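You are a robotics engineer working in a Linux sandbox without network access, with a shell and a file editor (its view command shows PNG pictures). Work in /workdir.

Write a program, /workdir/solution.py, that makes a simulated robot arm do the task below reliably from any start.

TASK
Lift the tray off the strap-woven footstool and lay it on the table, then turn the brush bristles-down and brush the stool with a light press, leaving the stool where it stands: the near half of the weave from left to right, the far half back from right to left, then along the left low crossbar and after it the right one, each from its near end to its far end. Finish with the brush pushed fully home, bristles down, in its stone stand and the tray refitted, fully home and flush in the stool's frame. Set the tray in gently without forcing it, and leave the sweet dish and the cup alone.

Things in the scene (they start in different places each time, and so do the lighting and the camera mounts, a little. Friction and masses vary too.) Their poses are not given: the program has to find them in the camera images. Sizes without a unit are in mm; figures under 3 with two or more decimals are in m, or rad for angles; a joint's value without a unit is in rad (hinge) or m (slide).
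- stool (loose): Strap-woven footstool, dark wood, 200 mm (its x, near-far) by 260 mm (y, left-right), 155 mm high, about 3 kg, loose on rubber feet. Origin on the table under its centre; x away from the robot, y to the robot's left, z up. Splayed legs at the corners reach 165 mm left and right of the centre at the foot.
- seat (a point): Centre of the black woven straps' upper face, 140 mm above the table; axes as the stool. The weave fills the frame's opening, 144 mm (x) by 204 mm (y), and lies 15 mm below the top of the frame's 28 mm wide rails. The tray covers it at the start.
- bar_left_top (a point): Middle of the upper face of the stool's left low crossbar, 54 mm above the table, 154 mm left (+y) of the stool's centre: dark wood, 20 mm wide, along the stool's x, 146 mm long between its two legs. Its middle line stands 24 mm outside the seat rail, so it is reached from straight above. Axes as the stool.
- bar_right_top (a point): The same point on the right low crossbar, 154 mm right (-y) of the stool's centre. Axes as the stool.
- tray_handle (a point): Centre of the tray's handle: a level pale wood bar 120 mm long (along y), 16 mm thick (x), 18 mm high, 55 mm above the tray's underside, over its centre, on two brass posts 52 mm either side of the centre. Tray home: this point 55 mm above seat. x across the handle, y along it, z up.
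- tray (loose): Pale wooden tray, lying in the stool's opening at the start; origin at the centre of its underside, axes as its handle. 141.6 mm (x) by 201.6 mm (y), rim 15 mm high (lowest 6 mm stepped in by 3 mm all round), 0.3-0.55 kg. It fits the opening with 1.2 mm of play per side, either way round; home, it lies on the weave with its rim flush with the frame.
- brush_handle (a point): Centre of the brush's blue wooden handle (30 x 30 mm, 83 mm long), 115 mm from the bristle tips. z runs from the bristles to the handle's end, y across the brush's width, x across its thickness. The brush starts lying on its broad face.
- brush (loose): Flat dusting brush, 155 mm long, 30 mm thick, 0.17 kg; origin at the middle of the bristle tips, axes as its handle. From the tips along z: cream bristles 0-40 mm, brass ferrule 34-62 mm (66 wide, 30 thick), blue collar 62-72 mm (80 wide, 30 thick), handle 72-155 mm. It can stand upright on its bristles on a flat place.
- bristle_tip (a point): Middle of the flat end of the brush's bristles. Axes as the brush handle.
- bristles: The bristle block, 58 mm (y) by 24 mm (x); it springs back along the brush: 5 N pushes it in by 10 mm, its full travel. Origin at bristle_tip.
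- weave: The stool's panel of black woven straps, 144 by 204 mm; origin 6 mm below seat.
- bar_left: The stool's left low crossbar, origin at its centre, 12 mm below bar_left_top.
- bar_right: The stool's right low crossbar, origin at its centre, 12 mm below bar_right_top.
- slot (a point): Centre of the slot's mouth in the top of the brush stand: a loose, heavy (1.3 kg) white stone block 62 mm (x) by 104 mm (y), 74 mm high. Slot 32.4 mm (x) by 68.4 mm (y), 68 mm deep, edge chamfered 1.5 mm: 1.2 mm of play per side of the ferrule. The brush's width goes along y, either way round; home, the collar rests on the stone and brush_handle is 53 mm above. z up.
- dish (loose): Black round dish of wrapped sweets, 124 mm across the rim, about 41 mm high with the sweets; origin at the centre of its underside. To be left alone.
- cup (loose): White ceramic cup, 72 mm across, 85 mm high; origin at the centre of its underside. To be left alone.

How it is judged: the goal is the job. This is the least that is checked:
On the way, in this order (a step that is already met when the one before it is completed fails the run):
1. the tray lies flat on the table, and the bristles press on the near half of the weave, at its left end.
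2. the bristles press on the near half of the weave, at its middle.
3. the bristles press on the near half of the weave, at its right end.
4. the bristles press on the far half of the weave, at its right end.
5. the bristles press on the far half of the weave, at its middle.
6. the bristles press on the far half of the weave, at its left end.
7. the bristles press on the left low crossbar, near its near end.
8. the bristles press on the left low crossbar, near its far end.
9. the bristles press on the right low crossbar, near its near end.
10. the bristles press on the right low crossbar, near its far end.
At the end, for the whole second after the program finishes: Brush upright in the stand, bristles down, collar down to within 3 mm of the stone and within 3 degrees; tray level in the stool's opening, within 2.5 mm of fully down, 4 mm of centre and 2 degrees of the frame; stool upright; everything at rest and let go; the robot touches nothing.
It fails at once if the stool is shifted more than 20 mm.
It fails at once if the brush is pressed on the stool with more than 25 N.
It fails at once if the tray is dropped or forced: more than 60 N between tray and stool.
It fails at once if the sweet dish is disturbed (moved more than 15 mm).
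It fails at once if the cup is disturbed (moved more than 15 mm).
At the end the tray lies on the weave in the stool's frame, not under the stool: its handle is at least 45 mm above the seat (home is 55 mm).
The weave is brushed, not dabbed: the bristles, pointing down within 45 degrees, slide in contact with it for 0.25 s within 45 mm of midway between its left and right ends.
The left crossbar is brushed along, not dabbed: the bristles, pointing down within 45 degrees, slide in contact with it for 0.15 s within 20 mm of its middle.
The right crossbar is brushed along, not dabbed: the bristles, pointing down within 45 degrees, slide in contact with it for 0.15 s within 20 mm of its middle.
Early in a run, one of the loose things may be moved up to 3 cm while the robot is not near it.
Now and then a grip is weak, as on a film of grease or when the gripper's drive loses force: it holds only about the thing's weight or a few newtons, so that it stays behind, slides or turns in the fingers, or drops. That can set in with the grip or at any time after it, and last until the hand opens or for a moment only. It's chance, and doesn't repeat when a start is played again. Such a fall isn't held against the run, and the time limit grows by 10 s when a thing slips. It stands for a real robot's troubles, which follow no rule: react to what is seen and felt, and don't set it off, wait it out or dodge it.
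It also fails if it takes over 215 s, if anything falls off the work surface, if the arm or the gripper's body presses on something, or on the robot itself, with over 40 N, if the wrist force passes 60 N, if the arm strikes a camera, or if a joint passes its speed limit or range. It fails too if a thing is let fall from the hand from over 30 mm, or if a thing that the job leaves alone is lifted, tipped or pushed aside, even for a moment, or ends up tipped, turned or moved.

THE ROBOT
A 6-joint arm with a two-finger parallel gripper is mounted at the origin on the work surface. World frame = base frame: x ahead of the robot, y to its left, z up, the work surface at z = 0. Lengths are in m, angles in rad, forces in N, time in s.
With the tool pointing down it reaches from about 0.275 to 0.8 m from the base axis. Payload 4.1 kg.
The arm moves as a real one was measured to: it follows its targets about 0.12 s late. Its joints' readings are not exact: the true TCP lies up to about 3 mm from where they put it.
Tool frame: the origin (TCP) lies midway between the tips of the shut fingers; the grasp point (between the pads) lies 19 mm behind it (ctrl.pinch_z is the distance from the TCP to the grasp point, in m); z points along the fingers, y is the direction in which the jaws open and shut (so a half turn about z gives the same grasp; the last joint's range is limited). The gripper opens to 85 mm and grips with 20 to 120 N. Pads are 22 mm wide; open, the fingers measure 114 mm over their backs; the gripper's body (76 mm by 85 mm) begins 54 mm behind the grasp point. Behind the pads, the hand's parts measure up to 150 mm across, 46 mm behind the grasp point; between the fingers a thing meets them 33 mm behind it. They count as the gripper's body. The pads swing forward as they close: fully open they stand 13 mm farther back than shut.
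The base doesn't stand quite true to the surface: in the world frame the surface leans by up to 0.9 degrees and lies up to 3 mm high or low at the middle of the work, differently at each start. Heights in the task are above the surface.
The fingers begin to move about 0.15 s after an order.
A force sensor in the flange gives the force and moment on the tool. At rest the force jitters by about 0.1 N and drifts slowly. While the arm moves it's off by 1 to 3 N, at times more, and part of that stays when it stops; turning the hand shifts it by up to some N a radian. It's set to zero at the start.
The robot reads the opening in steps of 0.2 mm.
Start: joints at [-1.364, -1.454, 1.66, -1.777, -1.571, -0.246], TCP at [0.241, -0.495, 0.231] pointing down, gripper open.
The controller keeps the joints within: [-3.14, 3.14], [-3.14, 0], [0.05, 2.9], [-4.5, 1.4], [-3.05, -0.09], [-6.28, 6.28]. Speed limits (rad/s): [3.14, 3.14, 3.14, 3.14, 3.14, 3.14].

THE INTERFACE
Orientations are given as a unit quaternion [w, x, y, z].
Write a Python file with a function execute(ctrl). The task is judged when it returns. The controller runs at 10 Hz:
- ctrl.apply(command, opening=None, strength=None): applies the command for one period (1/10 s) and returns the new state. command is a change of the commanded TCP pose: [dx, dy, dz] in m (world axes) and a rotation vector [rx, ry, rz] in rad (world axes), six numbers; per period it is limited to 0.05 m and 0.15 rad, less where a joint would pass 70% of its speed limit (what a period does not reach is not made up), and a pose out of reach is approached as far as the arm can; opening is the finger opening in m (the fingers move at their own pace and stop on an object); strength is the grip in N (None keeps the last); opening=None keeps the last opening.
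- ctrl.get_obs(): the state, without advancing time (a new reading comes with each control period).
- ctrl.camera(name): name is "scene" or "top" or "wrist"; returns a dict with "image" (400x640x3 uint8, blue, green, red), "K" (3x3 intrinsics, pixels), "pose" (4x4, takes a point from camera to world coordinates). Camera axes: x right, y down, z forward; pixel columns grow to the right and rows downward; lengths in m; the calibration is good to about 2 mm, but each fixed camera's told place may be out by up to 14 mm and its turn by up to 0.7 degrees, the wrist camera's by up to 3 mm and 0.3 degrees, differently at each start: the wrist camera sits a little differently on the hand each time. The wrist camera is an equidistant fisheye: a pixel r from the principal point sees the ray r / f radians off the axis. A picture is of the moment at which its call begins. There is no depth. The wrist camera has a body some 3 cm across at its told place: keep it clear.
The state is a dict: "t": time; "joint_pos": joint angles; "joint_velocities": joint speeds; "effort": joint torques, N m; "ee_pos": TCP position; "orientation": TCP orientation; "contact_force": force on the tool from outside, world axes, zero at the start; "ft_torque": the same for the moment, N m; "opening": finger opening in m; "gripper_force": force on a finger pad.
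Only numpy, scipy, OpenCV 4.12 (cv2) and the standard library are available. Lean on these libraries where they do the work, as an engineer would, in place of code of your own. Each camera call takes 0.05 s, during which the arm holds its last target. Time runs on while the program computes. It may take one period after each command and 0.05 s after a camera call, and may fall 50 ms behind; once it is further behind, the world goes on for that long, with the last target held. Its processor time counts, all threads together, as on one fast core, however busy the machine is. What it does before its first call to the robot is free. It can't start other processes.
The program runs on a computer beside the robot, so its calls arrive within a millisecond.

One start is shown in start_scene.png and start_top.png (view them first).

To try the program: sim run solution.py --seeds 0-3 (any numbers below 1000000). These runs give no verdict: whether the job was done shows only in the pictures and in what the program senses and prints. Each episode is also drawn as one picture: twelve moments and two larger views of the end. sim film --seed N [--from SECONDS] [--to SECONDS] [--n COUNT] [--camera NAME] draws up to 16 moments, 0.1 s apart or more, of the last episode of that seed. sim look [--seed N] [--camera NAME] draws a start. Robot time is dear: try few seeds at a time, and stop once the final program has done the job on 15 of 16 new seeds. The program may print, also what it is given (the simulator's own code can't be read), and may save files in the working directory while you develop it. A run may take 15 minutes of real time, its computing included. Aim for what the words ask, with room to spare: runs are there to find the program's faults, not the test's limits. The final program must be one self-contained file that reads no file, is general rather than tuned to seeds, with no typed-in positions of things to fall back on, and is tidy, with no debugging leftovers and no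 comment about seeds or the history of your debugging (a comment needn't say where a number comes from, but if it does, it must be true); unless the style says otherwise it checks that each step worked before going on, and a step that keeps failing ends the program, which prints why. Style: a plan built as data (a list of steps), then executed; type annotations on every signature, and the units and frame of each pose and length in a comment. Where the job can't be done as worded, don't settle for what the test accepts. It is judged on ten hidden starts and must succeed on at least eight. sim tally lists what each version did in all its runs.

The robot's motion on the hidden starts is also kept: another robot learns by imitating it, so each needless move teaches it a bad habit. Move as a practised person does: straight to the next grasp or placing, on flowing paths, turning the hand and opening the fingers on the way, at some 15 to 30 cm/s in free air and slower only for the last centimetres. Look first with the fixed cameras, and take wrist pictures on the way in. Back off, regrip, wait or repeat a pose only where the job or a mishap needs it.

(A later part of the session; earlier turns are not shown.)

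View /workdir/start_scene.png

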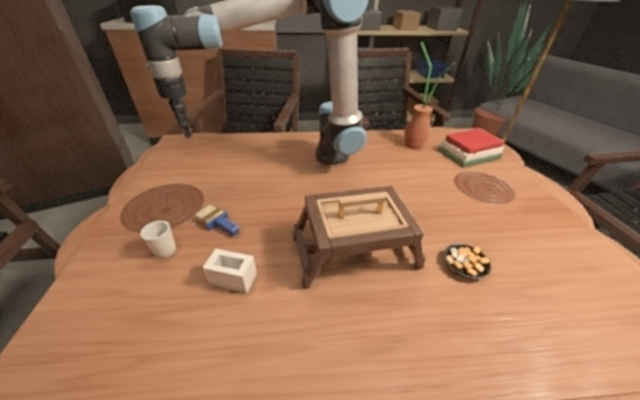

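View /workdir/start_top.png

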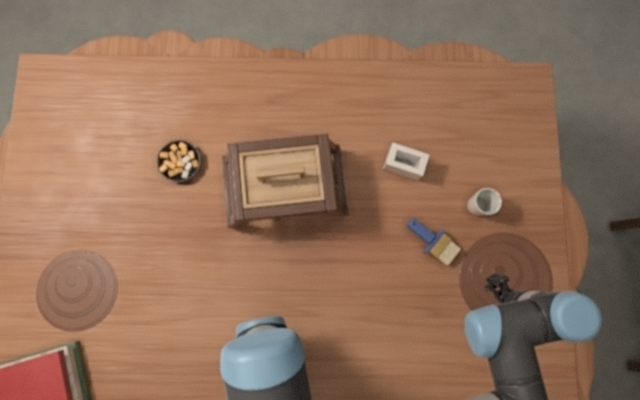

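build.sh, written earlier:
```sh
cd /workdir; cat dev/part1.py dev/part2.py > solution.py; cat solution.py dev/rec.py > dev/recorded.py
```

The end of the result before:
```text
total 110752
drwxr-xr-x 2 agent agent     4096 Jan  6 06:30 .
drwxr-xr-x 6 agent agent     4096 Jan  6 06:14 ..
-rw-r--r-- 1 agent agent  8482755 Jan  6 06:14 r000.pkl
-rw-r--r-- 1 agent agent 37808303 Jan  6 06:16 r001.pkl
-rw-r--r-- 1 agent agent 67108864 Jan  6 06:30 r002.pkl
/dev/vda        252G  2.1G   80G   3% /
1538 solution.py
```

```bash
cd /workdir; rm runs/r002.pkl; mkdir -p imgs; python3 - <<'E'
s=open('dev/rec.py').read()
s=s.replace("""print(p,'end t=%.1f'%_REC.get('t',0)); _pk""","""print(p,'end t=%.1f'%_REC.get('t',0))
        ims=[c.pop('image') for c in _REC['pics']]
        for i in range(0,len(ims),60): np.save('/workdir/imgs/%s_%d.npy'%(p[-8:-4],i//60),np.array(ims[i:i+60]))
        _pk""")
open('dev/rec.py','w').write(s)
s=open('dev/tools.py').read()
s+='''
def load(n):
    r=pickle.load(open('runs/r%03d.pkl'%int(n),'rb'))
    for i,c in enumerate(r['pics']):
        if 'image' not in c:
            if i%60==0:a=np.load('imgs/r%03d_%d.npy'%(int(n),i//60),mmap_mode='r')
            c['image']=a[i%60]
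    return r
'''
open('dev/tools.py','w').write(s)
for f in ('show','pv'):
    s=open(f'dev/{f}.py').read().replace("pickle.load(open('runs/r%03d.pkl'%int(sys.argv[1]),'rb'))","load(sys.argv[1])");open(f'dev/{f}.py','w').write(s)
E
sh dev/build.sh; grep -c '' dev/part1.py dev/part2.py; sim run dev/recorded.py --seeds 1-2; python3 dev/show.py 2
```

```text
dev/part1.py:556
dev/part2.py:982
seed 1: stopped at 56.25 s: the program stopped with an error, or used up its computing time (56.25 s, 0.05 s of it while the program computed)
  peaks (forces smoothed over 0.04 s; joint_speed as a share of its limit): {'wrist_N': 10.28, 'joint_speed': 0.69}
  printed:
    Traceback (most recent call last):
      File "/workdir/dev/recorded.py", line 1581, in execute
        _pk.dump(_REC,open(p,'wb'))
        ~~~~~~~~^^^^^^^^^^^^^^^^^^^
    _pickle.PicklingError: Can't pickle <function <lambda> at 0x7f97101c14e0>: attribute lookup <lambda> on program failed
    41.4 s, put the brush in its stand: the arm does not reach its target
    Done in 56.2 s.
    /workdir/runs/r003.pkl end t=56.2
seed 2: stopped at 24.06 s: the program stopped with an error, or used up its computing time (24.06 s, 0.11 s of it while the program computed)
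  peaks (forces smoothed over 0.04 s; joint_speed as a share of its limit): {'wrist_N': 19.66, 'joint_speed': 0.43}
  printed:
    Traceback (most recent call last):
      File "/workdir/dev/recorded.py", line 1581, in execute
        _pk.dump(_REC,open(p,'wb'))
        ~~~~~~~~^^^^^^^^^^^^^^^^^^^
    _pickle.PicklingError: Can't pickle <function <lambda> at 0x7f54ff8294e0>: attribute lookup <lambda> on program failed
    14.5 s, brush the near half of the weave: the brush has turned out of sight in the fingers
    22.2 s, brush the near half of the weave: the wrist camera does not find the brush
    24.0 s, brush the near half of the weave: the brush lies where the hand cannot get at it
    24.0 s, brush the near half of the weave: the brush lies where the hand cannot get at it
    24.0 s, brush the near half of the weave: the brush lies where the hand cannot get at it
    Stopped: could not brush the near half of the weave in 5 attempts.
    /workdir/runs/r002.pkl end t=24.0
seed 1 drawn, picture: /workdir/pics/film_22_1.png
seed 2 drawn, picture: /workdir/pics/film_22_2.png
2 run
Traceback (most recent call last):
  File "/workdir/dev/show.py", line 3, in <module>
    r=load(sys.argv[1]);a,b=map(float,sys.argv[2:4]) if len(sys.argv)>3 else (0,999);mode=sys.argv[4] if len(sys.argv)>4 else 'ef'
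  File "/workdir/dev/tools.py", line 19, in load
    r=pickle.load(open('runs/r%03d.pkl'%int(n),'rb'))
ModuleNotFoundError: No module named 'program'
```

```bash
cd /workdir; rm runs/r002.pkl runs/r003.pkl imgs/*; sed -i "s/_ev('<',name,r)/_ev('<',name,getattr(r,'name',None) or str(r)[:70].replace(chr(10),''))/" dev/rec.py
python3 - <<'E'
s=open('dev/rec.py').read()
s=s.replace("p='/workdir/runs/r%03d.pkl'%len(_os.listdir('/workdir/runs'))","p='/workdir/runs/r%03d.pkl'%len(_os.listdir('/workdir/runs')); open(p,'wb').close()")
open('dev/rec.py','w').write(s)
E
sh dev/build.sh; sim run dev/recorded.py --seeds 1-2; python3 dev/show.py 2;python3 dev/show.py 3
```

```text
seed 1: ran (57.69 s, 0.14 s of it while the program computed)
  peaks (forces smoothed over 0.04 s; joint_speed as a share of its limit): {'wrist_N': 7.54, 'joint_speed': 0.68}
  printed:
    13.0 s, brush the near half of the weave: the brush slips in the fingers
    17.2 s, brush the near half of the weave: the brush slips in the fingers
    Done in 56.4 s.
    /workdir/runs/r002.pkl end t=56.4
seed 2: ran (62.2 s)
  peaks (forces smoothed over 0.04 s; joint_speed as a share of its limit): {'wrist_N': 19.95, 'joint_speed': 0.53}
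  printed:
    13.1 s, brush the near half of the weave: the brush slips in the fingers
    39.5 s, put the brush in its stand: the arm does not reach its target
    Done in 60.9 s.
    /workdir/runs/r003.pkl end t=60.9
seed 1 drawn, picture: /workdir/pics/film_24_1.png
seed 2 drawn, picture: /workdir/pics/film_24_2.png
2 run
0.00       p1 PADS [ 242.  -493.6  231.9] [-64.06   0.   180.  ] 156 0.72
0.00       p1 BRUSH [ 406.7 -395.3   15. ] [-138.13    0.      0.01] 223 0.27
0.00       p1 BRUSH [ 416.7 -420.9   14.9] [-136.46   -0.01   -0.  ] 223 0.76
0.00 > hold tray
0.00 > take_tray
0.00 > take tray 0.016
0.00 > approach tray
0.00 > travel
0.49       p2 SEATED_TRAY [537.4  34.6 139.5] [11.96  0.03  0.  ] 39 0.91
0.94       p3 SEATED_TRAY [545.9  35.7 140.1] [12.69  0.    0.  ] 28 1.00
1.39       p4 SEATED_TRAY [545.3  36.7 140.1] [13.52 -0.   -0.  ] 20 1.00
1.84       p5 SEATED_TRAY [544.2  35.4 140. ] [14.28  0.    0.  ] 17 0.00
2.29       p6 SEATED_TRAY [544.2  35.4 140. ] [14.28  0.    0.  ] 18 0.00
2.74       p7 SEATED_TRAY [548.2  40.2 140.3] [12.37 -0.   -0.02] 51 0.96
2.84 > await_sighting tray
2.84 < await_sighting True
3.19       p8 SEATED_TRAY [549.6  42.2 137.6] [12.67  0.02  0.07] 72 1.00
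3.64       p9 SEATED_TRAY [548.5  45.  136.9] [12.72  0.01  0.04] 76 1.00
3.74 > close_on tray 0.016
4.34       p10 held SEATED_TRAY [ 0.3  0.  33.1] [-90.   -0.2   0.1] 70 1.00
4.69 > free_spot
4.69 > travel
4.79       p11 held TRAY [ 0.   0.1 33.1] [-90.1  -0.2   0. ] 70 1.00
5.24       p12 held TRAY [-0.   0.1 33.2] [-90.1  -0.2  -0. ] 70 1.00
5.69       p13 held TRAY [ 0.   0.  32.7] [-90.1  -0.3   0. ] 70 0.93
6.14       p14 held TRAY [-0.   0.1 32.8] [-90.1  -0.5   0. ] 70 0.90
6.59       p15 held TRAY [-0.1  0.1 33.2] [-90.1  -0.2  -0. ] 70 0.98
6.84 > lower 3.5
7.04       p16 held TRAY [-0.1  0.1 33.2] [-90.1  -0.2   0. ] 70 1.00
7.49       p17 held TRAY [-0.1  0.  33.2] [-90.1  -0.2   0. ] 70 0.98
7.94       p18 held TRAY [ 0.  -0.  33.3] [-90.1  -0.4   0. ] 70 1.00
8.09 < lower True
8.09 > let_go
8.09 > open_fingers
8.39 < open_fingers tray
8.79       p19 TRAY [ 349.5 -124.7    0.2] [12.81  0.28  0.13] 74 1.00
8.99 > hold brush
8.99 > take_brush
8.99 > choose_brush_grasp
8.99 < choose_brush_grasp (array([[ 7.07106781e-01,  8.65956056e-17, -7.07106781e-01,        -3
8.99 > take brush 0.03
8.99 > approach brush
8.99 > travel
9.24       p21 BRUSH [ 410.7 -441.9   14.9] [-136.46    0.      0.  ] 0 0.00
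9.69       p22 BRUSH [ 410.7 -441.9   14.9] [-136.46    0.      0.  ] 0 0.00
10.14       p23 BRUSH [ 410.1 -438.2   15.3] [-135.4    -0.06    0.04] 221 0.10
10.14       p23 BRUSH [ 407.3 -435.6   15. ] [-135.85   -0.08    0.01] 226 0.35
10.14       p23 BRUSH [ 401.5 -443.6   15. ] [-137.33    0.01   -0.02] 212 0.00
10.14       p23 BRUSH [ 407.4 -435.4   15.3] [-135.81   -0.08    0.02] 237 0.35
10.34 > await_sighting brush
10.59       p24 BRUSH [ 410.7 -438.5   15.6] [-135.92   -0.1     0.  ] 257 0.00
10.59       p24 BRUSH [ 407.7 -435.6   15.3] [-135.93   -0.13    0.01] 257 0.00
10.59       p24 BRUSH [ 407.7 -435.7   15.2] [-135.96   -0.14    0.01] 257 0.05
10.59       p24 BRUSH [ 414.8 -428.9   15. ] [-135.91   -0.      0.01] 257 0.10
11.04       p25 BRUSH [ 411.1 -438.9   15.5] [-136.37   -0.06   -0.03] 258 0.05
11.04       p25 BRUSH [ 407.7 -436.2   14.9] [-136.16   -0.08    0.  ] 253 0.64
11.04 < await_sighting True
11.49       p26 BRUSH [ 407.7 -436.    15. ] [-136.17   -0.1    -0.  ] 251 0.45
11.49       p26 BRUSH [ 407.7 -436.    15. ] [-136.18   -0.1    -0.01] 251 0.45
11.49       p26 BRUSH [ 405.9 -438.1   13.2] [-136.31    0.03   -0.01] 258 0.67
11.94       p27 BRUSH [ 406.5 -437.5   13. ] [-136.32   -0.16    0.01] 245 0.72
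11.94 > close_on brush 0.03
12.54       p28 held BRUSH [ -1.    0.1 119. ] [-0.1 46.3 -0. ] 241 0.81
12.89 > brush_along
12.89 > approach stool
12.89 > travel
12.99       p29 held BRUSH [  1.2   0.1 119. ] [-0.1 45.7 -0. ] 241 0.42
12.99       p29 held BRUSH [  1.4   0.  118.3] [-0.1 43.8 -0. ] 239 0.83
12.99 ! travel Trouble('the brush slips in the fingers')
12.99 ! approach Trouble('the brush slips in the fingers')
12.99 ! brush_along Trouble('the brush slips in the fingers')
12.99 > hold brush
12.99 > put_back brush
12.99 > lower
13.44       p30 held BRUSH [  1.6  -0.  118.4] [-0.1 43.8 -0. ] 239 0.84
13.89       p31 held BRUSH [  1.5  -0.1 118.4] [-0.1 43.8 -0.1] 239 0.81
13.89 < lower False
13.89 > open_fingers
14.24 < open_fingers brush
14.64 > take_brush
14.64 > choose_brush_grasp
14.64 < choose_brush_grasp (array([[ 7.07106781e-01,  8.65956056e-17, -7.07106781e-01,        -3
14.64 > take brush 0.03
14.64 > approach brush
14.64 > travel
14.74 > await_sighting brush
14.89       p32 BRUSH [ 408.8 -431.3   12.1] [-133.98   -0.15   -0.04] 245 0.76
14.89       p32 BRUSH [ 408.7 -431.3   12.1] [-133.89   -0.14   -0.03] 245 0.74
14.89 < await_sighting True
15.34       p33 BRUSH [ 409.  -431.1   12.5] [-134.02   -0.18    0.  ] 251 0.78
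15.79       p34 BRUSH [ 409.3 -431.    12.9] [-134.41   -0.24    0.03] 245 0.73
15.79 > close_on brush 0.03
16.29       p35 held BRUSH [ -0.9   0.  119.1] [-0.  46.3  0. ] 241 0.81
16.64 > brush_along
16.64 > approach stool
16.64 > travel
16.74       p36 held BRUSH [ -0.2   0.  119.1] [-0.1 46.6  0. ] 241 0.83
16.89       p36 STOOL [548.5  45.   -3.1] [12.72  0.    0.  ] 0 0.00
17.19       p37 held BRUSH [ -1.5   0.  118.5] [-0.  46.1  0. ] 241 0.06
17.19       p37 held BRUSH [  3.5  -0.  117.4] [-0.1 40.4 -0. ] 239 0.88
17.19 ! travel Trouble('the brush slips in the fingers')
17.19 ! approach Trouble('the brush slips in the fingers')
17.19 ! brush_along Trouble('the brush slips in the fingers')
17.19 > hold brush
17.19 > put_back brush
17.19 > regrip_brush
17.19 > standing_place
17.19 > travel
17.64       p38 held BRUSH [  3.1  -0.  117.5] [-0.1 40.  -0. ] 239 0.84
18.09       p39 held BRUSH [  3.7  -0.  117.4] [-0.1 40.9 -0. ] 239 0.89
18.44 > touch_down 1.5
18.54       p40 held BRUSH [  4.   -0.1 117.3] [-0.1 41.1 -0. ] 239 0.85
18.99       p41 held PRESSED_BRUSH [  4.   -0.  117.5] [-0.1 41.1 -0. ] 188 0.92
19.44       p42 held PRESSED_BRUSH [  4.2   0.  117.5] [-0.1 41.2 -0. ] 188 0.92
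19.44 < touch_down (np.float64(-0.00029696704773301066), array([-4.80879384e+00, -7.63515
19.89       p43 held PRESSED_BRUSH [  4.1   0.  117.5] [-0.1 41.1 -0. ] 188 0.94
19.89 > open_fingers
20.24 < open_fingers brush
20.49       p44 BRUSH [ 371.4 -443.2   74.6] [-160.58   88.98  -32.04] 241 0.82
20.94       p45 BRUSH [ 371.8 -442.5   74.1] [-148.46   88.46  -19.75] 243 0.76
21.04 > close_on brush 0.03
21.44       p46 held BRUSH [-11.8   0.1 118.1] [ 0.1 45.5 -0. ] 243 0.79
21.79 > brush_along
21.79 > approach stool
21.79 > travel
21.89       p47 held BRUSH [-11.9   0.1 118. ] [ 0.1 45.4 -0.1] 243 0.90
22.04       p47 STOOL [548.5  45.   -3.1] [12.72  0.    0.  ] 0 0.00
22.34       p48 held BRUSH [-12.    0.1 118. ] [ 0.1 45.2 -0. ] 243 0.87
22.49       p48 STOOL [548.5  45.   -3.1] [12.72  0.    0.  ] 0 0.00
22.79       p49 held BRUSH [-12.3  -0.  117.9] [ 0.2 45.1 -0. ] 243 0.85
22.94       p49 STOOL [546.8  45.3  -3.1] [11.8   0.    0.01] 35 0.00
23.24       p50 held BRUSH [-13.1  -0.1 117.7] [ 0.2 44.3 -0. ] 243 0.81
23.39       p50 STOOL [546.   42.7  -3.1] [11.69  0.02  0.03] 137 0.62
23.39       p50 STOOL [530.5  36.9  -3. ] [ 5.92 -0.01 -0.02] 134 0.42
23.69       p51 held BRUSH [-10.9   0.1 119.2] [ 0.2 45.1  0. ] 243 0.70
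23.84       p51 STOOL [545.4  42.6  -3.8] [12.81  0.01 -0.02] 177 0.56
23.84       p51 STOOL [544.7  41.3  -3.2] [12.49 -0.   -0.1 ] 176 0.59
23.84       p51 STOOL [546.4  43.8  -4.6] [13.06  0.08  0.04] 177 0.57
23.84       p51 STOOL [544.2  30.8  -1.1] [12.71 -0.07  0.08] 172 0.29
24.14       p52 held BRUSH [-11.    0.3 118.9] [ 0.2 45.4 -0. ] 243 0.70
24.29       p52 STOOL [547.6  44.3  -5.5] [12.93  0.14  0.08] 91 0.70
24.29 > await_sighting stool
24.29 < await_sighting True
24.29 > touch_down 2.7
24.59       p53 held BRUSH [-13.2   0.1 118.2] [ 0.2 43.9  0. ] 243 0.70
25.04       p54 held PRESSED_BRUSH [-12.8   0.1 118.3] [ 0.2 44.3  0. ] 192 0.77
25.39 < touch_down (np.float64(0.003961256484627515), array([ 7.12941701e-03, -4.33671147
25.49       p55 held PRESSED_BRUSH [-12.7   0.1 118.3] [ 0.2 44.4  0. ] 192 0.82
25.94       p56 held PRESSED_BRUSH [-12.3   0.2 118.7] [ 0.2 44.3  0. ] 192 0.79
26.39       p57 held PRESSED_BRUSH [-12.2   0.3 118.8] [ 0.2 44.3  0. ] 192 0.74
26.84       p58 held PRESSED_BRUSH [-11.5   0.3 118.9] [ 0.2 44.9 -0. ] 192 0.76
27.19 > hold brush
27.19 > brush_along
27.19 > touch_down 2.7
27.29       p59 held BRUSH [-12.    0.2 118.5] [ 0.2 44.7  0. ] 220 0.55
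27.29       p59 held BRUSH [-13.1   0.2 118.2] [ 0.2 43.5  0. ] 243 0.55
27.29       p59 held BRUSH [-12.5   0.3 118.7] [ 0.2 43.7  0. ] 245 0.58
27.29       p59 held BRUSH [-12.7  -0.1 117.6] [ 0.2 45.   0. ] 220 0.79
27.74       p60 held BRUSH [-11.7   0.3 118.9] [ 0.2 44.8  0. ] 243 0.68
28.19       p61 held PRESSED_BRUSH [-12.2   0.2 118.5] [ 0.2 44.4  0. ] 192 0.65
28.64       p62 held PRESSED_BRUSH [-11.8   0.3 118.8] [ 0.2 44.7  0. ] 192 0.78
28.99 < touch_down (np.float64(-0.0022909255573259216), array([ 0.26935192, -0.62442024, 
29.09       p63 held PRESSED_BRUSH [-12.    0.3 118.8] [ 0.2 44.5  0. ] 192 0.76
29.54       p64 held PRESSED_BRUSH [-11.3   0.3 118.9] [ 0.2 45.1  0. ] 192 0.71
29.99       p65 held PRESSED_BRUSH [-11.2   0.3 118.9] [ 0.2 45.2 -0. ] 192 0.71
30.44       p66 held PRESSED_BRUSH [-11.5   0.3 118.9] [ 0.2 45.   0. ] 192 0.71
30.89       p67 held PRESSED_BRUSH [-12.    0.3 118.8] [ 0.2 44.7  0. ] 192 0.71
31.04 > hold brush
31.04 > brush_along
31.04 > travel
31.34       p68 held BRUSH [-12.5   0.1 118.3] [ 0.2 44.7  0. ] 243 0.74
31.49 > touch_down 2.7
31.79       p69 held BRUSH [-12.3   0.1 118.3] [ 0.2 45.1  0. ] 243 0.75
32.24       p70 held BRUSH [-12.8   0.1 118.3] [ 0.2 44.7  0. ] 162 0.71
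32.69       p71 held PRESSED_BRUSH [-12.4   0.  118.4] [ 0.2 44.9  0. ] 37 0.50
33.04 < touch_down (np.float64(-0.0018528573587623656), array([-0.38946857, -0.72476148, 
33.14       p72 held PRESSED_BRUSH [-12.4   0.1 118.3] [ 0.2 44.8  0. ] 10 0.00
33.59       p73 held PRESSED_BRUSH [-12.4   0.1 118.3] [ 0.2 44.8  0. ] 10 0.00
34.04       p74 held PRESSED_BRUSH [-12.4   0.1 118.3] [ 0.2 44.8  0. ] 10 0.00
34.49       p75 held PRESSED_BRUSH [-12.4   0.1 118.3] [ 0.2 44.8  0. ] 12 0.00
34.94       p76 held PRESSED_BRUSH [-13.1   0.1 118.3] [ 0.2 44.2  0. ] 192 0.77
35.09 > hold brush
35.09 > brush_along
35.09 > travel
35.39       p77 held BRUSH [-14.2   0.1 117.8] [ 0.2 43.3  0. ] 243 0.83
35.84       p78 held BRUSH [-13.3   0.2 118.3] [ 0.2 43.6  0. ] 243 0.64
36.29       p79 held BRUSH [-11.1   0.2 118.9] [ 0.2 45.5  0.1] 243 0.65
36.44 > touch_down 2.7
36.74       p80 held BRUSH [-10.7   0.3 119.1] [ 0.2 45.7  0.1] 243 0.69
37.19       p81 held BRUSH [-12.    0.2 118.5] [ 0.2 45.3  0.1] 243 0.65
37.64       p82 held PRESSED_BRUSH [-13.1   0.1 118. ] [ 0.2 44.1  0.1] 192 0.83
37.99 < touch_down (np.float64(0.00030310441720257913), array([ 0.07404597, -0.76356433, 
38.09       p83 held PRESSED_BRUSH [-12.9   0.2 118.3] [ 0.2 44.   0.1] 192 0.83
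38.54       p84 held PRESSED_BRUSH [-12.6   0.1 118.5] [ 0.2 44.1  0.1] 192 0.85
38.99       p85 held PRESSED_BRUSH [-12.6   0.1 118.5] [ 0.2 44.2  0.1] 192 0.86
39.44       p86 held PRESSED_BRUSH [-11.9   0.2 119.1] [ 0.2 44.2  0.1] 192 0.65
39.89       p87 held PRESSED_BRUSH [-12.    0.3 118.9] [ 0.2 44.3  0.1] 192 0.65
40.04 > hold brush
40.04 > approach stand
40.04 > travel
40.34       p88 held BRUSH [-10.9   0.1 118.9] [ 0.2 45.7  0.1] 243 0.76
40.49       p88 STAND [608.6 321.7  -0.4] [-0.19  0.04  0.01] 74 0.75
40.79       p89 held BRUSH [-12.1   0.  118.2] [ 0.2 45.1  0.1] 243 0.79
40.94       p89 STAND [607.7 324.2  -0.2] [-1.11  0.    0.  ] 26 0.67
41.24       p90 held BRUSH [-11.8  -0.  118.1] [ 0.2 45.4  0.1] 243 0.80
41.39       p90 STAND [604.9 326.1  -0.1] [-2.47  0.07  0.03] 131 0.17
41.39       p90 STAND [604.9 326.3  -0.3] [-2.69  0.06  0.05] 136 0.17
41.39       p90 STAND [605.  326.7  -0.6] [-2.64  0.06  0.06] 137 0.17
41.39       p90 STAND [604.9 326.   -0.1] [-2.7   0.06  0.03] 134 0.17
41.69       p91 held BRUSH [-11.7  -0.1 117.7] [ 0.2 45.6  0.1] 243 0.89
41.84       p91 STAND [604.  328.4  -0.9] [-2.45  0.07  0.  ] 189 0.39
41.84       p91 STAND [604.  328.5  -1. ] [-2.55  0.07  0.01] 192 0.42
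41.84       p91 STAND [604.1 328.6  -1.1] [-2.55  0.07  0.02] 196 0.42
41.84       p91 STAND [604.  328.4  -0.9] [-2.58  0.07  0.01] 186 0.42
41.94 > await_sighting stand
41.94 < await_sighting True
42.14       p92 held BRUSH [-11.9  -0.1 117.7] [ 0.2 45.4  0. ] 243 0.93
42.29       p92 STAND [603.6 320.5  -0.7] [-0.65  0.01 -0.  ] 115 0.00
42.29       p92 STAND [604.  330.2  -2.4] [-2.34  0.06  0.06] 145 0.94
42.49 > insert
42.49 > lower
42.59       p93 held PRESSED_BRUSH [-11.4  -0.1 117.9] [ 0.2 45.8  0.1] 192 0.90
43.04       p94 held PRESSED_BRUSH [-11.4  -0.1 118. ] [ 0.2 45.7  0.1] 192 0.88
43.49       p95 held PRESSED_BRUSH [-11.5  -0.1 117.9] [ 0.2 45.6  0.1] 192 0.92
43.94       p96 held PRESSED_BRUSH [-11.4  -0.1 118. ] [ 0.2 46.   0.1] 192 0.95
44.39       p97 held PRESSED_BRUSH [-11.4  -0.1 118. ] [ 0.2 45.8  0.1] 166 0.93
44.84       p98 held PRESSED_BRUSH [-11.  -0. 118.] [ 0.2 45.9  0. ] 154 0.90
45.29       p99 held PRESSED_BRUSH [-11.   -0.  118.1] [ 0.2 45.9  0. ] 146 0.92
45.74       p100 held PRESSED_BRUSH [-10.7  -0.  118.2] [ 0.2 46.   0. ] 144 0.96
46.19       p101 held PRESSED_BRUSH [-10.9  -0.  118.1] [ 0.2 45.8  0. ] 91 1.00
46.44 < lower True
46.44 > let_go
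46.44 > open_fingers
46.74 < open_fingers brush
47.14       p102 BRUSH [606.8 330.   86.1] [161.37  89.63 -16.09] 93 1.00
47.14 > hold tray
47.14 > take_tray
47.14 > take tray 0.016
47.14 > approach tray
47.14 > travel
47.44       p103 TRAY [ 349.5 -124.7    0.2] [12.81  0.28  0.13] 0 0.00
47.89       p104 TRAY [ 349.5 -124.7    0.2] [12.81  0.28  0.13] 0 0.00
48.34       p105 TRAY [ 349.5 -124.7    0.2] [12.81  0.28  0.13] 0 0.00
48.79       p106 TRAY [ 349.5 -124.7    0.2] [12.81  0.28  0.13] 2 0.00
49.24       p107 TRAY [ 349.5 -124.7   -0. ] [12.78  0.59  0.01] 76 1.00
49.44 > await_sighting tray
49.44 < await_sighting True
49.69       p108 TRAY [ 349.7 -124.8    0. ] [12.77  0.64 -0.06] 105 1.00
50.14       p109 TRAY [ 349.6 -124.8    0.1] [12.76  0.75  0.12] 78 1.00
50.34 > close_on tray 0.016
50.84       p110 held TRAY [-0.1 -0.1 33.1] [-90.1  -0.1  -0. ] 70 1.00
< truncated lines 269-299 >
...-31.2 139.9] [-9.34  0.01  0.01] 59 0.62
0.80       p3 SEATED_TRAY [533.5 -28.7 140. ] [-12.69  -0.01   0.01] 31 1.00
1.25       p4 SEATED_TRAY [532.4 -30.2 139.8] [-12.69   0.     0.  ] 0 0.00
1.70       p5 SEATED_TRAY [532.4 -30.2 139.8] [-12.69   0.     0.  ] 0 0.00
2.15       p6 SEATED_TRAY [532.4 -30.2 139.8] [-12.69   0.     0.  ] 19 0.00
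2.35 > await_sighting tray
2.60       p7 SEATED_TRAY [533.3 -26.5 138.5] [-12.12   0.     0.04] 65 0.57
2.60       p7 SEATED_TRAY [534.2 -21.9 138.5] [-12.05   0.     0.04] 59 1.00
2.60 < await_sighting True
3.05       p8 SEATED_TRAY [533.6 -21.7 138.1] [-11.99  -0.     0.04] 79 1.00
3.50       p9 SEATED_TRAY [533.4 -21.6 137.9] [-12.    -0.     0.05] 74 1.00
3.50 > close_on tray 0.016
4.00       p10 held SEATED_TRAY [ 0.1  0.3 32.6] [-90.   -0.5   0. ] 70 1.00
4.35 > free_spot
4.35 > travel
4.45       p11 held TRAY [ 0.1  0.3 32.5] [-90.   -0.6   0. ] 70 1.00
4.90       p12 held TRAY [ 0.   0.1 32.6] [-90.   -0.6   0. ] 70 1.00
5.35       p13 held TRAY [ 0.   0.  32.6] [-90.   -0.6   0. ] 70 1.00
5.80       p14 held TRAY [ 0.  -0.2 32.6] [-90.   -0.6   0. ] 70 0.96
6.25       p15 held TRAY [ 0.   0.1 32.6] [-90.   -0.6   0. ] 70 1.00
6.70       p16 held TRAY [ 0.1  0.2 32.7] [-90.   -0.5   0. ] 70 1.00
6.85 > lower 3.5
7.15       p17 held TRAY [ 0.1  0.3 32.7] [-90.   -0.5   0. ] 70 1.00
7.60       p18 held TRAY [ 0.1  0.3 32.7] [-90.   -0.6   0. ] 70 1.00
8.05       p19 held TRAY [ 0.1  0.3 32.7] [-90.   -0.5   0. ] 70 1.00
8.50       p20 held TRAY [ 0.1  0.3 32.7] [-90.   -0.5   0. ] 70 1.00
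8.95       p21 held TRAY [ 0.1 -0.  32.7] [-90.  -1.   0.] 70 1.00
8.95 < lower True
8.95 > let_go
8.95 > open_fingers
9.30 < open_fingers tray
9.70       p22 TRAY [ 260.2 -199.9   -3.2] [-12.     0.1    0.42] 74 1.00
9.90 > hold brush
9.90 > take_brush
9.90 > choose_brush_grasp
9.90 < choose_brush_grasp (array([[ 7.07106781e-01,  8.65956056e-17, -7.07106781e-01,        -3
9.90 > take brush 0.03
9.90 > approach brush
9.90 > travel
10.15       p24 BRUSH [ 408.9 -403.5   15. ] [-148.17    0.01   -0.  ] 84 0.11
10.60       p25 BRUSH [ 408.9 -401.2   15.1] [-148.37    0.01    0.01] 221 0.36
10.60       p25 BRUSH [ 405.3 -395.5   13.8] [-147.58   -0.01   -0.06] 223 0.72
11.05       p26 BRUSH [ 407.5 -395.2   12.7] [-147.69    0.01   -0.02] 254 0.40
11.05       p26 BRUSH [ 407.5 -395.2   12.7] [-147.68    0.01   -0.02] 254 0.40
11.05       p26 BRUSH [ 399.  -400.1   13.5] [-147.61   -0.     -0.01] 256 0.10
11.05       p26 BRUSH [ 405.  -390.2   13.8] [-146.64    0.04    0.01] 247 0.39
11.15 > await_sighting brush
11.15 < await_sighting True
11.50       p27 BRUSH [ 406.  -397.8   13.2] [-147.75    0.     -0.  ] 251 0.09
11.50       p27 BRUSH [ 408.6 -395.5   10.1] [-147.66    0.09    0.01] 250 0.65
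11.95       p28 BRUSH [ 407.6 -396.5    7.8] [-148.11   -0.04   -0.04] 247 0.70
12.05 > close_on brush 0.03
12.65       p29 held BRUSH [ -1.2   0.2 118.9] [ 0.  45.6  0. ] 241 0.86
13.00 > brush_along
13.00 > approach stool
13.00 > travel
13.10       p30 held BRUSH [  1.1   0.1 118.5] [ 0.  45.5  0. ] 241 0.26
13.10       p30 held BRUSH [  0.9   0.2 118.1] [ 0.1 42.2  0.1] 241 0.82
13.10 ! travel Trouble('the brush slips in the fingers')
13.10 ! approach Trouble('the brush slips in the fingers')
13.10 ! brush_along Trouble('the brush slips in the fingers')
13.10 > hold brush
13.10 > put_back brush
13.10 > lower
13.55       p31 held BRUSH [  0.9   0.3 118.1] [ 0.1 42.   0.1] 239 0.91
13.90 < lower False
13.90 > open_fingers
14.20 < open_fingers brush
14.60 > take_brush
14.60 > choose_brush_grasp
14.60 < choose_brush_grasp (array([[ 7.07106781e-01,  8.65956056e-17, -7.07106781e-01,        -3
14.60 > take brush 0.03
14.60 > approach brush
14.60 > travel
14.70 > await_sighting brush
14.85       p32 BRUSH [ 410.2 -390.6    6.4] [-146.9    -0.01   -0.03] 245 0.85
14.85       p32 BRUSH [ 410.1 -390.4    6.3] [-146.5    -0.03   -0.02] 245 0.85
14.85 < await_sighting True
15.30       p33 BRUSH [ 409.9 -390.6    6.4] [-146.63   -0.06    0.04] 251 0.95
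15.75       p34 BRUSH [ 409.8 -390.8    6.3] [-146.89   -0.09   -0.01] 245 0.85
15.75 > close_on brush 0.03
16.25       p35 held BRUSH [ -2.3   0.1 118. ] [-0.  45.9  0. ] 241 0.93
16.60 > brush_along
16.60 > approach stool
16.60 > travel
16.70       p36 held BRUSH [ -2.4   0.  117.9] [-0. 46.  0.] 241 0.85
16.85       p36 STOOL [533.4 -21.7  -2.1] [-12.   0.   0.] 0 0.00
17.15       p37 held BRUSH [ -2.1   0.  118. ] [-0.  46.3  0. ] 241 0.81
17.30       p37 STOOL [533.4 -21.7  -2.1] [-12.   0.   0.] 1 0.00
17.60       p38 held BRUSH [ -2.6  -0.  117.9] [-0.  45.9  0. ] 241 0.86
17.75       p38 STOOL [533.4 -21.7  -2.1] [-12.   0.   0.] 1 0.00
18.05       p39 held BRUSH [ -3.4  -0.  117.7] [-0.1 45.4  0. ] 241 0.89
18.20       p39 STOOL [534.2 -20.4  -2.2] [-11.93  -0.     0.  ] 39 0.65
18.50       p40 held BRUSH [ -2.5   0.  118. ] [-0.1 45.9 -0. ] 241 0.81
18.65       p40 STOOL [533.5 -20.1  -2.3] [-11.91   0.01   0.01] 173 0.75
18.65       p40 STOOL [533.5 -20.1  -2.3] [-11.92   0.01   0.02] 173 0.75
18.85 > await_sighting stool
18.85 < await_sighting True
18.85 > touch_down 2.7
18.95       p41 held BRUSH [ -2.6  -0.1 117.5] [-0.1 46.1 -0. ] 241 0.55
18.95       p41 held BRUSH [ -2.6  -0.1 117.5] [-0.1 46.2 -0. ] 241 0.60
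18.95       p41 held BRUSH [ -2.6  -0.1 117.5] [-0.1 46.2 -0. ] 239 0.60
18.95       p41 held BRUSH [ -2.5  -0.1 117.6] [-0.1 46.2 -0. ] 241 0.60
18.95       p41 held BRUSH [ -5.   -0.1 117.6] [-0.  44.7  0. ] 241 0.51
19.40       p42 held PRESSED_BRUSH [ -2.1  -0.  117.7] [-0.1 46.5  0. ] 190 0.80
19.85       p43 held PRESSED_BRUSH [ -2.2  -0.1 117.6] [-0.1 46.5 -0. ] 190 0.85
20.00 < touch_down (np.float64(0.0011045572499883858), array([-0.81082764, -0.9335359 , -
20.30       p44 held PRESSED_BRUSH [ -2.2  -0.  117.7] [-0.1 46.4 -0. ] 190 0.85
20.75       p45 held PRESSED_BRUSH [ -2.4  -0.  117.4] [-0.1 46.5  0. ] 190 0.90
21.20       p46 held PRESSED_BRUSH [ -2.3  -0.  117.5] [-0.  46.5  0. ] 190 0.95
21.65       p47 held PRESSED_BRUSH [ -2.2  -0.  117.6] [-0.1 46.5 -0. ] 190 0.93
21.80 > hold brush
21.80 > brush_along
21.80 > touch_down 2.7
22.10       p48 held BRUSH [ -3.   -0.  117.3] [-0.1 45.9 -0. ] 241 0.60
22.10       p48 held BRUSH [ -3.5  -0.  116.8] [-0.1 45.8 -0. ] 241 0.70
22.10       p48 held BRUSH [ -4.6  -0.  116.1] [-0.1 45.5 -0. ] 239 0.84
22.55       p49 held PRESSED_BRUSH [ -2.9  -0.1 117.3] [-0.1 46.3 -0. ] 190 0.85
23.00       p50 held PRESSED_BRUSH [ -2.5  -0.  117.5] [-0.1 46.4 -0. ] 190 0.85
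23.15 < touch_down (np.float64(-0.0016630760768962852), array([-0.25537255, -1.34687176, 
23.45       p51 held PRESSED_BRUSH [ -2.6  -0.  117.4] [-0.1 46.2 -0. ] 190 0.89
23.90       p52 held PRESSED_BRUSH [ -2.4  -0.  117.6] [-0.  46.2  0. ] 190 0.93
24.35       p53 held PRESSED_BRUSH [ -2.3  -0.1 117.7] [-0.  46.2  0. ] 190 0.80
24.80       p54 held PRESSED_BRUSH [ -2.7  -0.  117.5] [-0.  46.1  0. ] 190 0.70
25.15 > hold brush
25.15 > brush_along
25.15 > travel
25.25       p55 held BRUSH [ -2.9  -0.  117.4] [-0.1 45.9 -0. ] 241 0.65
25.60 > touch_down 2.7
25.70       p56 held BRUSH [ -3.   -0.1 117.3] [-0.1 45.9 -0. ] 241 0.80
26.15       p57 held BRUSH [ -2.6  -0.1 117.5] [-0.1 46.3 -0. ] 218 0.90
26.60       p58 held PRESSED_BRUSH [ -3.1  -0.  117.7] [-0.1 46.1 -0. ] 51 0.85
27.05       p59 held PRESSED_BRUSH [ -2.9  -0.1 117.4] [-0.1 46.  -0. ] 8 0.00
27.20 < touch_down (np.float64(0.0022471715540363195), array([-0.89020576, -0.78608677, -
27.50       p60 held PRESSED_BRUSH [ -2.9  -0.1 117.4] [-0.1 46.  -0. ] 8 0.00
27.95       p61 held PRESSED_BRUSH [ -2.9  -0.1 117.4] [-0.1 46.  -0. ] 8 0.00
28.40       p62 held PRESSED_BRUSH [ -2.9  -0.1 117.4] [-0.1 46.  -0. ] 8 0.00
28.85       p63 held PRESSED_BRUSH [ -2.2  -0.1 117.8] [-0.1 46.6 -0. ] 87 0.80
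29.20 > hold brush
29.20 > brush_along
29.20 > travel
29.30       p64 held BRUSH [ -3.   -0.1 117.4] [-0.1 46.  -0. ] 241 0.75
29.75       p65 held BRUSH [ -3.   -0.1 117.3] [-0.1 45.9 -0. ] 241 0.85
30.20       p66 held BRUSH [ -2.6  -0.1 117.4] [-0.1 46.1 -0.1] 241 0.75
30.55 > touch_down 2.7
30.65       p67 held BRUSH [ -3.4  -0.1 117.2] [-0.1 45.6 -0.1] 241 0.85
31.10       p68 held BRUSH [ -3.   -0.  117.3] [-0.1 46.  -0.1] 241 0.88
31.55       p69 held PRESSED_BRUSH [ -2.8  -0.  117.2] [-0.1 46.7 -0. ] 190 0.90
32.00       p70 held PRESSED_BRUSH [ -2.3  -0.  117.4] [-0.1 47.2 -0.1] 190 0.88
32.15 < touch_down (np.float64(0.002193320584648192), array([-0.43534582, -1.46261434, -2
32.45       p71 held PRESSED_BRUSH [ -2.8   0.  117.3] [-0.1 46.3 -0.1] 190 0.77
32.90       p72 held PRESSED_BRUSH [ -2.5   0.  117.4] [-0.1 46.2 -0.1] 190 0.80
33.35       p73 held PRESSED_BRUSH [ -3.  -0. 117.] [-0.1 46.2 -0.1] 190 0.74
33.80       p74 held PRESSED_BRUSH [ -2.9  -0.1 117.2] [-0.1 46.5 -0. ] 190 0.84
34.15 > hold brush
34.15 > approach stand
34.15 > travel
34.25       p75 held BRUSH [ -2.9  -0.1 117.3] [-0.1 46.1 -0. ] 241 0.87
34.40       p75 STAND [ 651.  -294.4    0. ] [ 5.91  0.   -0.  ] 24 0.56
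34.70       p76 held BRUSH [ -3.1  -0.1 117.4] [-0.1 46.  -0. ] 241 0.86
34.85       p76 STAND [ 651.6 -294.8    0.1] [5.76 0.   0.  ] 80 0.00
35.15       p77 held BRUSH [ -3.4  -0.1 117.6] [-0.1 45.5 -0. ] 241 0.87
35.30       p77 STAND [ 648.5 -298.8   -0.2] [ 9.2  -0.01 -0.  ] 143 0.03
35.30       p77 STAND [ 645.7 -293.3   -1.7] [ 5.15  0.03 -0.01] 140 0.81
35.40 > await_sighting stand
35.40 < await_sighting True
35.60       p78 held BRUSH [ -3.2  -0.2 118.1] [-0.1 45.4 -0.1] 241 0.76
35.75       p78 STAND [ 646.8 -292.    -3. ] [ 5.41 -0.01  0.03] 126 0.90
35.85 > insert
35.85 > lower
36.05       p79 held PRESSED_BRUSH [ -2.7  -0.2 118. ] [-0.1 45.9 -0.1] 190 0.75
36.50       p80 held PRESSED_BRUSH [ -2.8  -0.2 118. ] [-0.1 45.7 -0. ] 190 0.79
36.95       p81 held PRESSED_BRUSH [ -3.1  -0.2 118. ] [-0.1 45.3 -0. ] 190 0.87
37.40       p82 held PRESSED_BRUSH [ -2.9  -0.2 118. ] [-0.1 45.7 -0.1] 190 0.84
37.75 < lower True
37.85       p83 held PRESSED_BRUSH [ -2.8  -0.1 117.9] [-0.1 46.1 -0. ] 164 0.81
38.30       p84 held PRESSED_BRUSH [ -2.7  -0.2 117.9] [-0.1 46.1 -0.1] 164 0.82
38.75       p85 held PRESSED_BRUSH [ -2.7  -0.1 117.9] [-0.1 46.1 -0.1] 164 0.85
39.20       p86 held PRESSED_BRUSH [ -2.7  -0.2 117.9] [-0.1 46.1 -0.1] 164 0.86
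39.45 ! insert Trouble('the arm does not reach its target')
39.45 > hold brush
39.45 > approach stand
39.45 > travel
39.65       p87 held PRESSED_BRUSH [ -3.1  -0.2 118. ] [-0.1 45.3 -0. ] 190 0.87
39.80       p87 STAND [ 646.9 -291.8   -3.2] [ 4.97 -0.02  0.06] 130 0.67
39.80       p87 STAND [ 688.4 -287.6   -2.9] [ 5.75  0.   -0.  ] 73 0.00
40.10       p88 held PRESSED_BRUSH [ -2.7  -0.2 118. ] [-0.1 46.1 -0.1] 190 0.79
40.10 > await_sighting stand
40.10 < await_sighting True
40.25       p88 STAND [ 647.3 -291.6   -2.8] [ 5.77 -0.03  0.04] 122 0.91
40.55       p89 held PRESSED_BRUSH [ -2.6  -0.2 118. ] [-0.1 46.1 -0.1] 190 0.74
40.55 > insert
40.55 > lower
41.00       p90 held PRESSED_BRUSH [ -2.8  -0.2 118. ] [-0.1 45.7 -0.1] 190 0.79
41.45       p91 held PRESSED_BRUSH [ -2.9  -0.2 118. ] [-0.1 45.6 -0. ] 190 0.85
41.90       p92 held PRESSED_BRUSH [ -3.1  -0.2 118. ] [-0.1 45.4 -0. ] 190 0.87
42.35       p93 held PRESSED_BRUSH [ -2.7  -0.2 118. ] [-0.1 46.1 -0.1] 164 0.83
42.50 < lower True
42.80       p94 held PRESSED_BRUSH [ -2.7  -0.1 117.9] [-0.1 46.1 -0.1] 164 0.81
43.25       p95 held PRESSED_BRUSH [ -2.7  -0.1 118. ] [-0.1 46.1 -0.1] 164 0.82
43.70       p96 held PRESSED_BRUSH [ -2.8  -0.2 118. ] [-0.1 45.6 -0.1] 183 0.86
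44.15       p97 held PRESSED_BRUSH [ -2.8  -0.2 117.9] [-0.1 46.  -0.1] 164 0.79
44.60       p98 held PRESSED_BRUSH [ -2.6  -0.2 117.9] [-0.1 46.2 -0.1] 164 0.84
45.05       p99 held PRESSED_BRUSH [ -2.6  -0.1 117.9] [-0.1 46.1 -0.1] 164 0.83
45.50       p100 held PRESSED_BRUSH [ -2.7  -0.2 117.9] [-0.1 46.1 -0. ] 164 0.78
45.95       p101 held PRESSED_BRUSH [ -2.7  -0.2 118. ] [-0.1 46.1 -0.1] 164 0.83
46.40       p102 held PRESSED_BRUSH [ -2.7  -0.2 118. ] [-0.1 46.1 -0.1] 164 0.82
46.85       p103 held PRESSED_BRUSH [ -2.8  -0.2 118. ] [-0.1 46.  -0.1] 164 0.81
47.30       p104 held PRESSED_BRUSH [ -2.5  -0.1 118.1] [-0.1 46.  -0.1] 164 0.81
47.75       p105 held PRESSED_BRUSH [ -2.7  -0.2 117.9] [-0.1 46.1 -0.1] 164 0.83
48.20       p106 held PRESSED_BRUSH [ -2.7  -0.1 118. ] [-0.1 46.  -0. ] 164 0.86
48.65       p107 held PRESSED_BRUSH [ -2.7  -0.1 118. ] [-0.1 45.9 -0. ] 164 0.82
48.90 > lower
49.10       p108 held PRESSED_BRUSH [ -2.7  -0.2 118. ] [-0.1 46.  -0. ] 164 0.85
49.55       p109 held PRESSED_BRUSH [ -2.8  -0.2 118. ] [-0.1 45.9 -0. ] 158 0.81
50.00       p110 held PRESSED_BRUSH [ -2.6  -0.2 118.1] [-0.1 45.8 -0.1] 146 0.88
50.45       p111 held PRESSED_BRUSH [ -2.7  -0.1 118.1] [-0.1 45.9 -0.1] 142 0.90
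50.90       p112 held PRESSED_BRUSH [ -3.1  -0.1 118.1] [-0.1 45.6 -0.1] 89 0.79
51.15 < lower True
51.15 > let_go
51.15 > open_fingers
51.45 < open_fingers brush
51.85       p113 BRUSH [ 649.8 -291.7   85.8] [155.91  89.27 -30.4 ] 93 0.88
51.85 > hold tray
51.85 > take_tray
51.85 > take tray 0.016
51.85 > approach tray
51.85 > travel
52.15       p114 TRAY [ 260.2 -199.9   -3.2] [-12.     0.1    0.42] 0 0.00
52.60       p115 TRAY [ 260.2 -199.9   -3.2] [-12.     0.1    0.42] 0 0.00
53.05       p116 TRAY [ 259.6 -199.8   -2.1] [-11.72   0.48   0.75] 74 1.00
53.50       p117 TRAY [ 259.  -199.6   -3.3] [-11.78   0.37   0.57] 121 1.00
53.50 > await_sighting tray
53.50 < await_sighting True
53.95       p118 TRAY [ 259.8 -200.    -4. ] [-11.96   0.16   0.54] 82 1.00
54.40       p119 TRAY [ 260.2 -199.8   -4. ] [-12.07   0.05   0.51] 74 1.00
54.40 > close_on tray 0.016
55.00       p120 held TRAY [ 0.1 -0.1 33. ] [-90.   0.  -0.] 70 1.00
55.35 > travel
55.45       p121 held TRAY [ 0.1  0.  32.9] [-90.  -0.  -0.] 70 1.00
55.60       p121 STOOL [532.9 -22.2  -2.5] [-11.57   0.     0.02] 20 0.00
55.90       p122 held TRAY [ 0.1 -0.1 32.8] [-90.   -0.1  -0. ] 70 1.00
56.05       p122 STOOL [537.3 -22.8  -2.8] [-12.45   0.02   0.06] 57 0.57
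56.35       p123 held TRAY [ 0.1 -0.4 32.6] [-90.   -0.2  -0. ] 70 0.96
56.50       p123 STOOL [534.9 -22.8  -2.6] [-12.75   0.01   0.07] 67 0.73
56.80       p124 held TRAY [ 0.  -0.4 32.8] [-90.   -0.1  -0. ] 70 0.96
56.95       p124 STOOL [534.7 -22.3  -2.8] [-12.55   0.01   0.03] 80 0.67
57.25       p125 held TRAY [ 0.  -0.2 32.9] [-90.   -0.1  -0. ] 70 1.00
57.40       p125 STOOL [535.  -21.4  -2.7] [-12.64   0.    -0.02] 48 0.57
57.40 > insert
57.40 > lower
57.70       p126 held TRAY [ 0.1  0.1 32.7] [-90.   -0.1  -0. ] 70 1.00
58.15       p127 held TRAY [ 0.1  0.1 32.7] [-90.   -0.1  -0. ] 70 1.00
58.60       p128 held TRAY [ 0.1  0.  32.7] [-90.  -0.  -0.] 70 1.00
59.05       p129 held TRAY [ 0.1  0.  32.8] [-90.   0.  -0.] 70 1.00
59.50       p130 held TRAY [ 0.  -0.  32.7] [-90.   -0.2  -0. ] 70 1.00
59.75 < lower True
59.75 > let_go
59.75 > open_fingers
60.05 < open_fingers tray
60.45       p131 TRAY [533.5 -21.4 139. ] [-11.99  -0.12   0.46] 74 1.00
```

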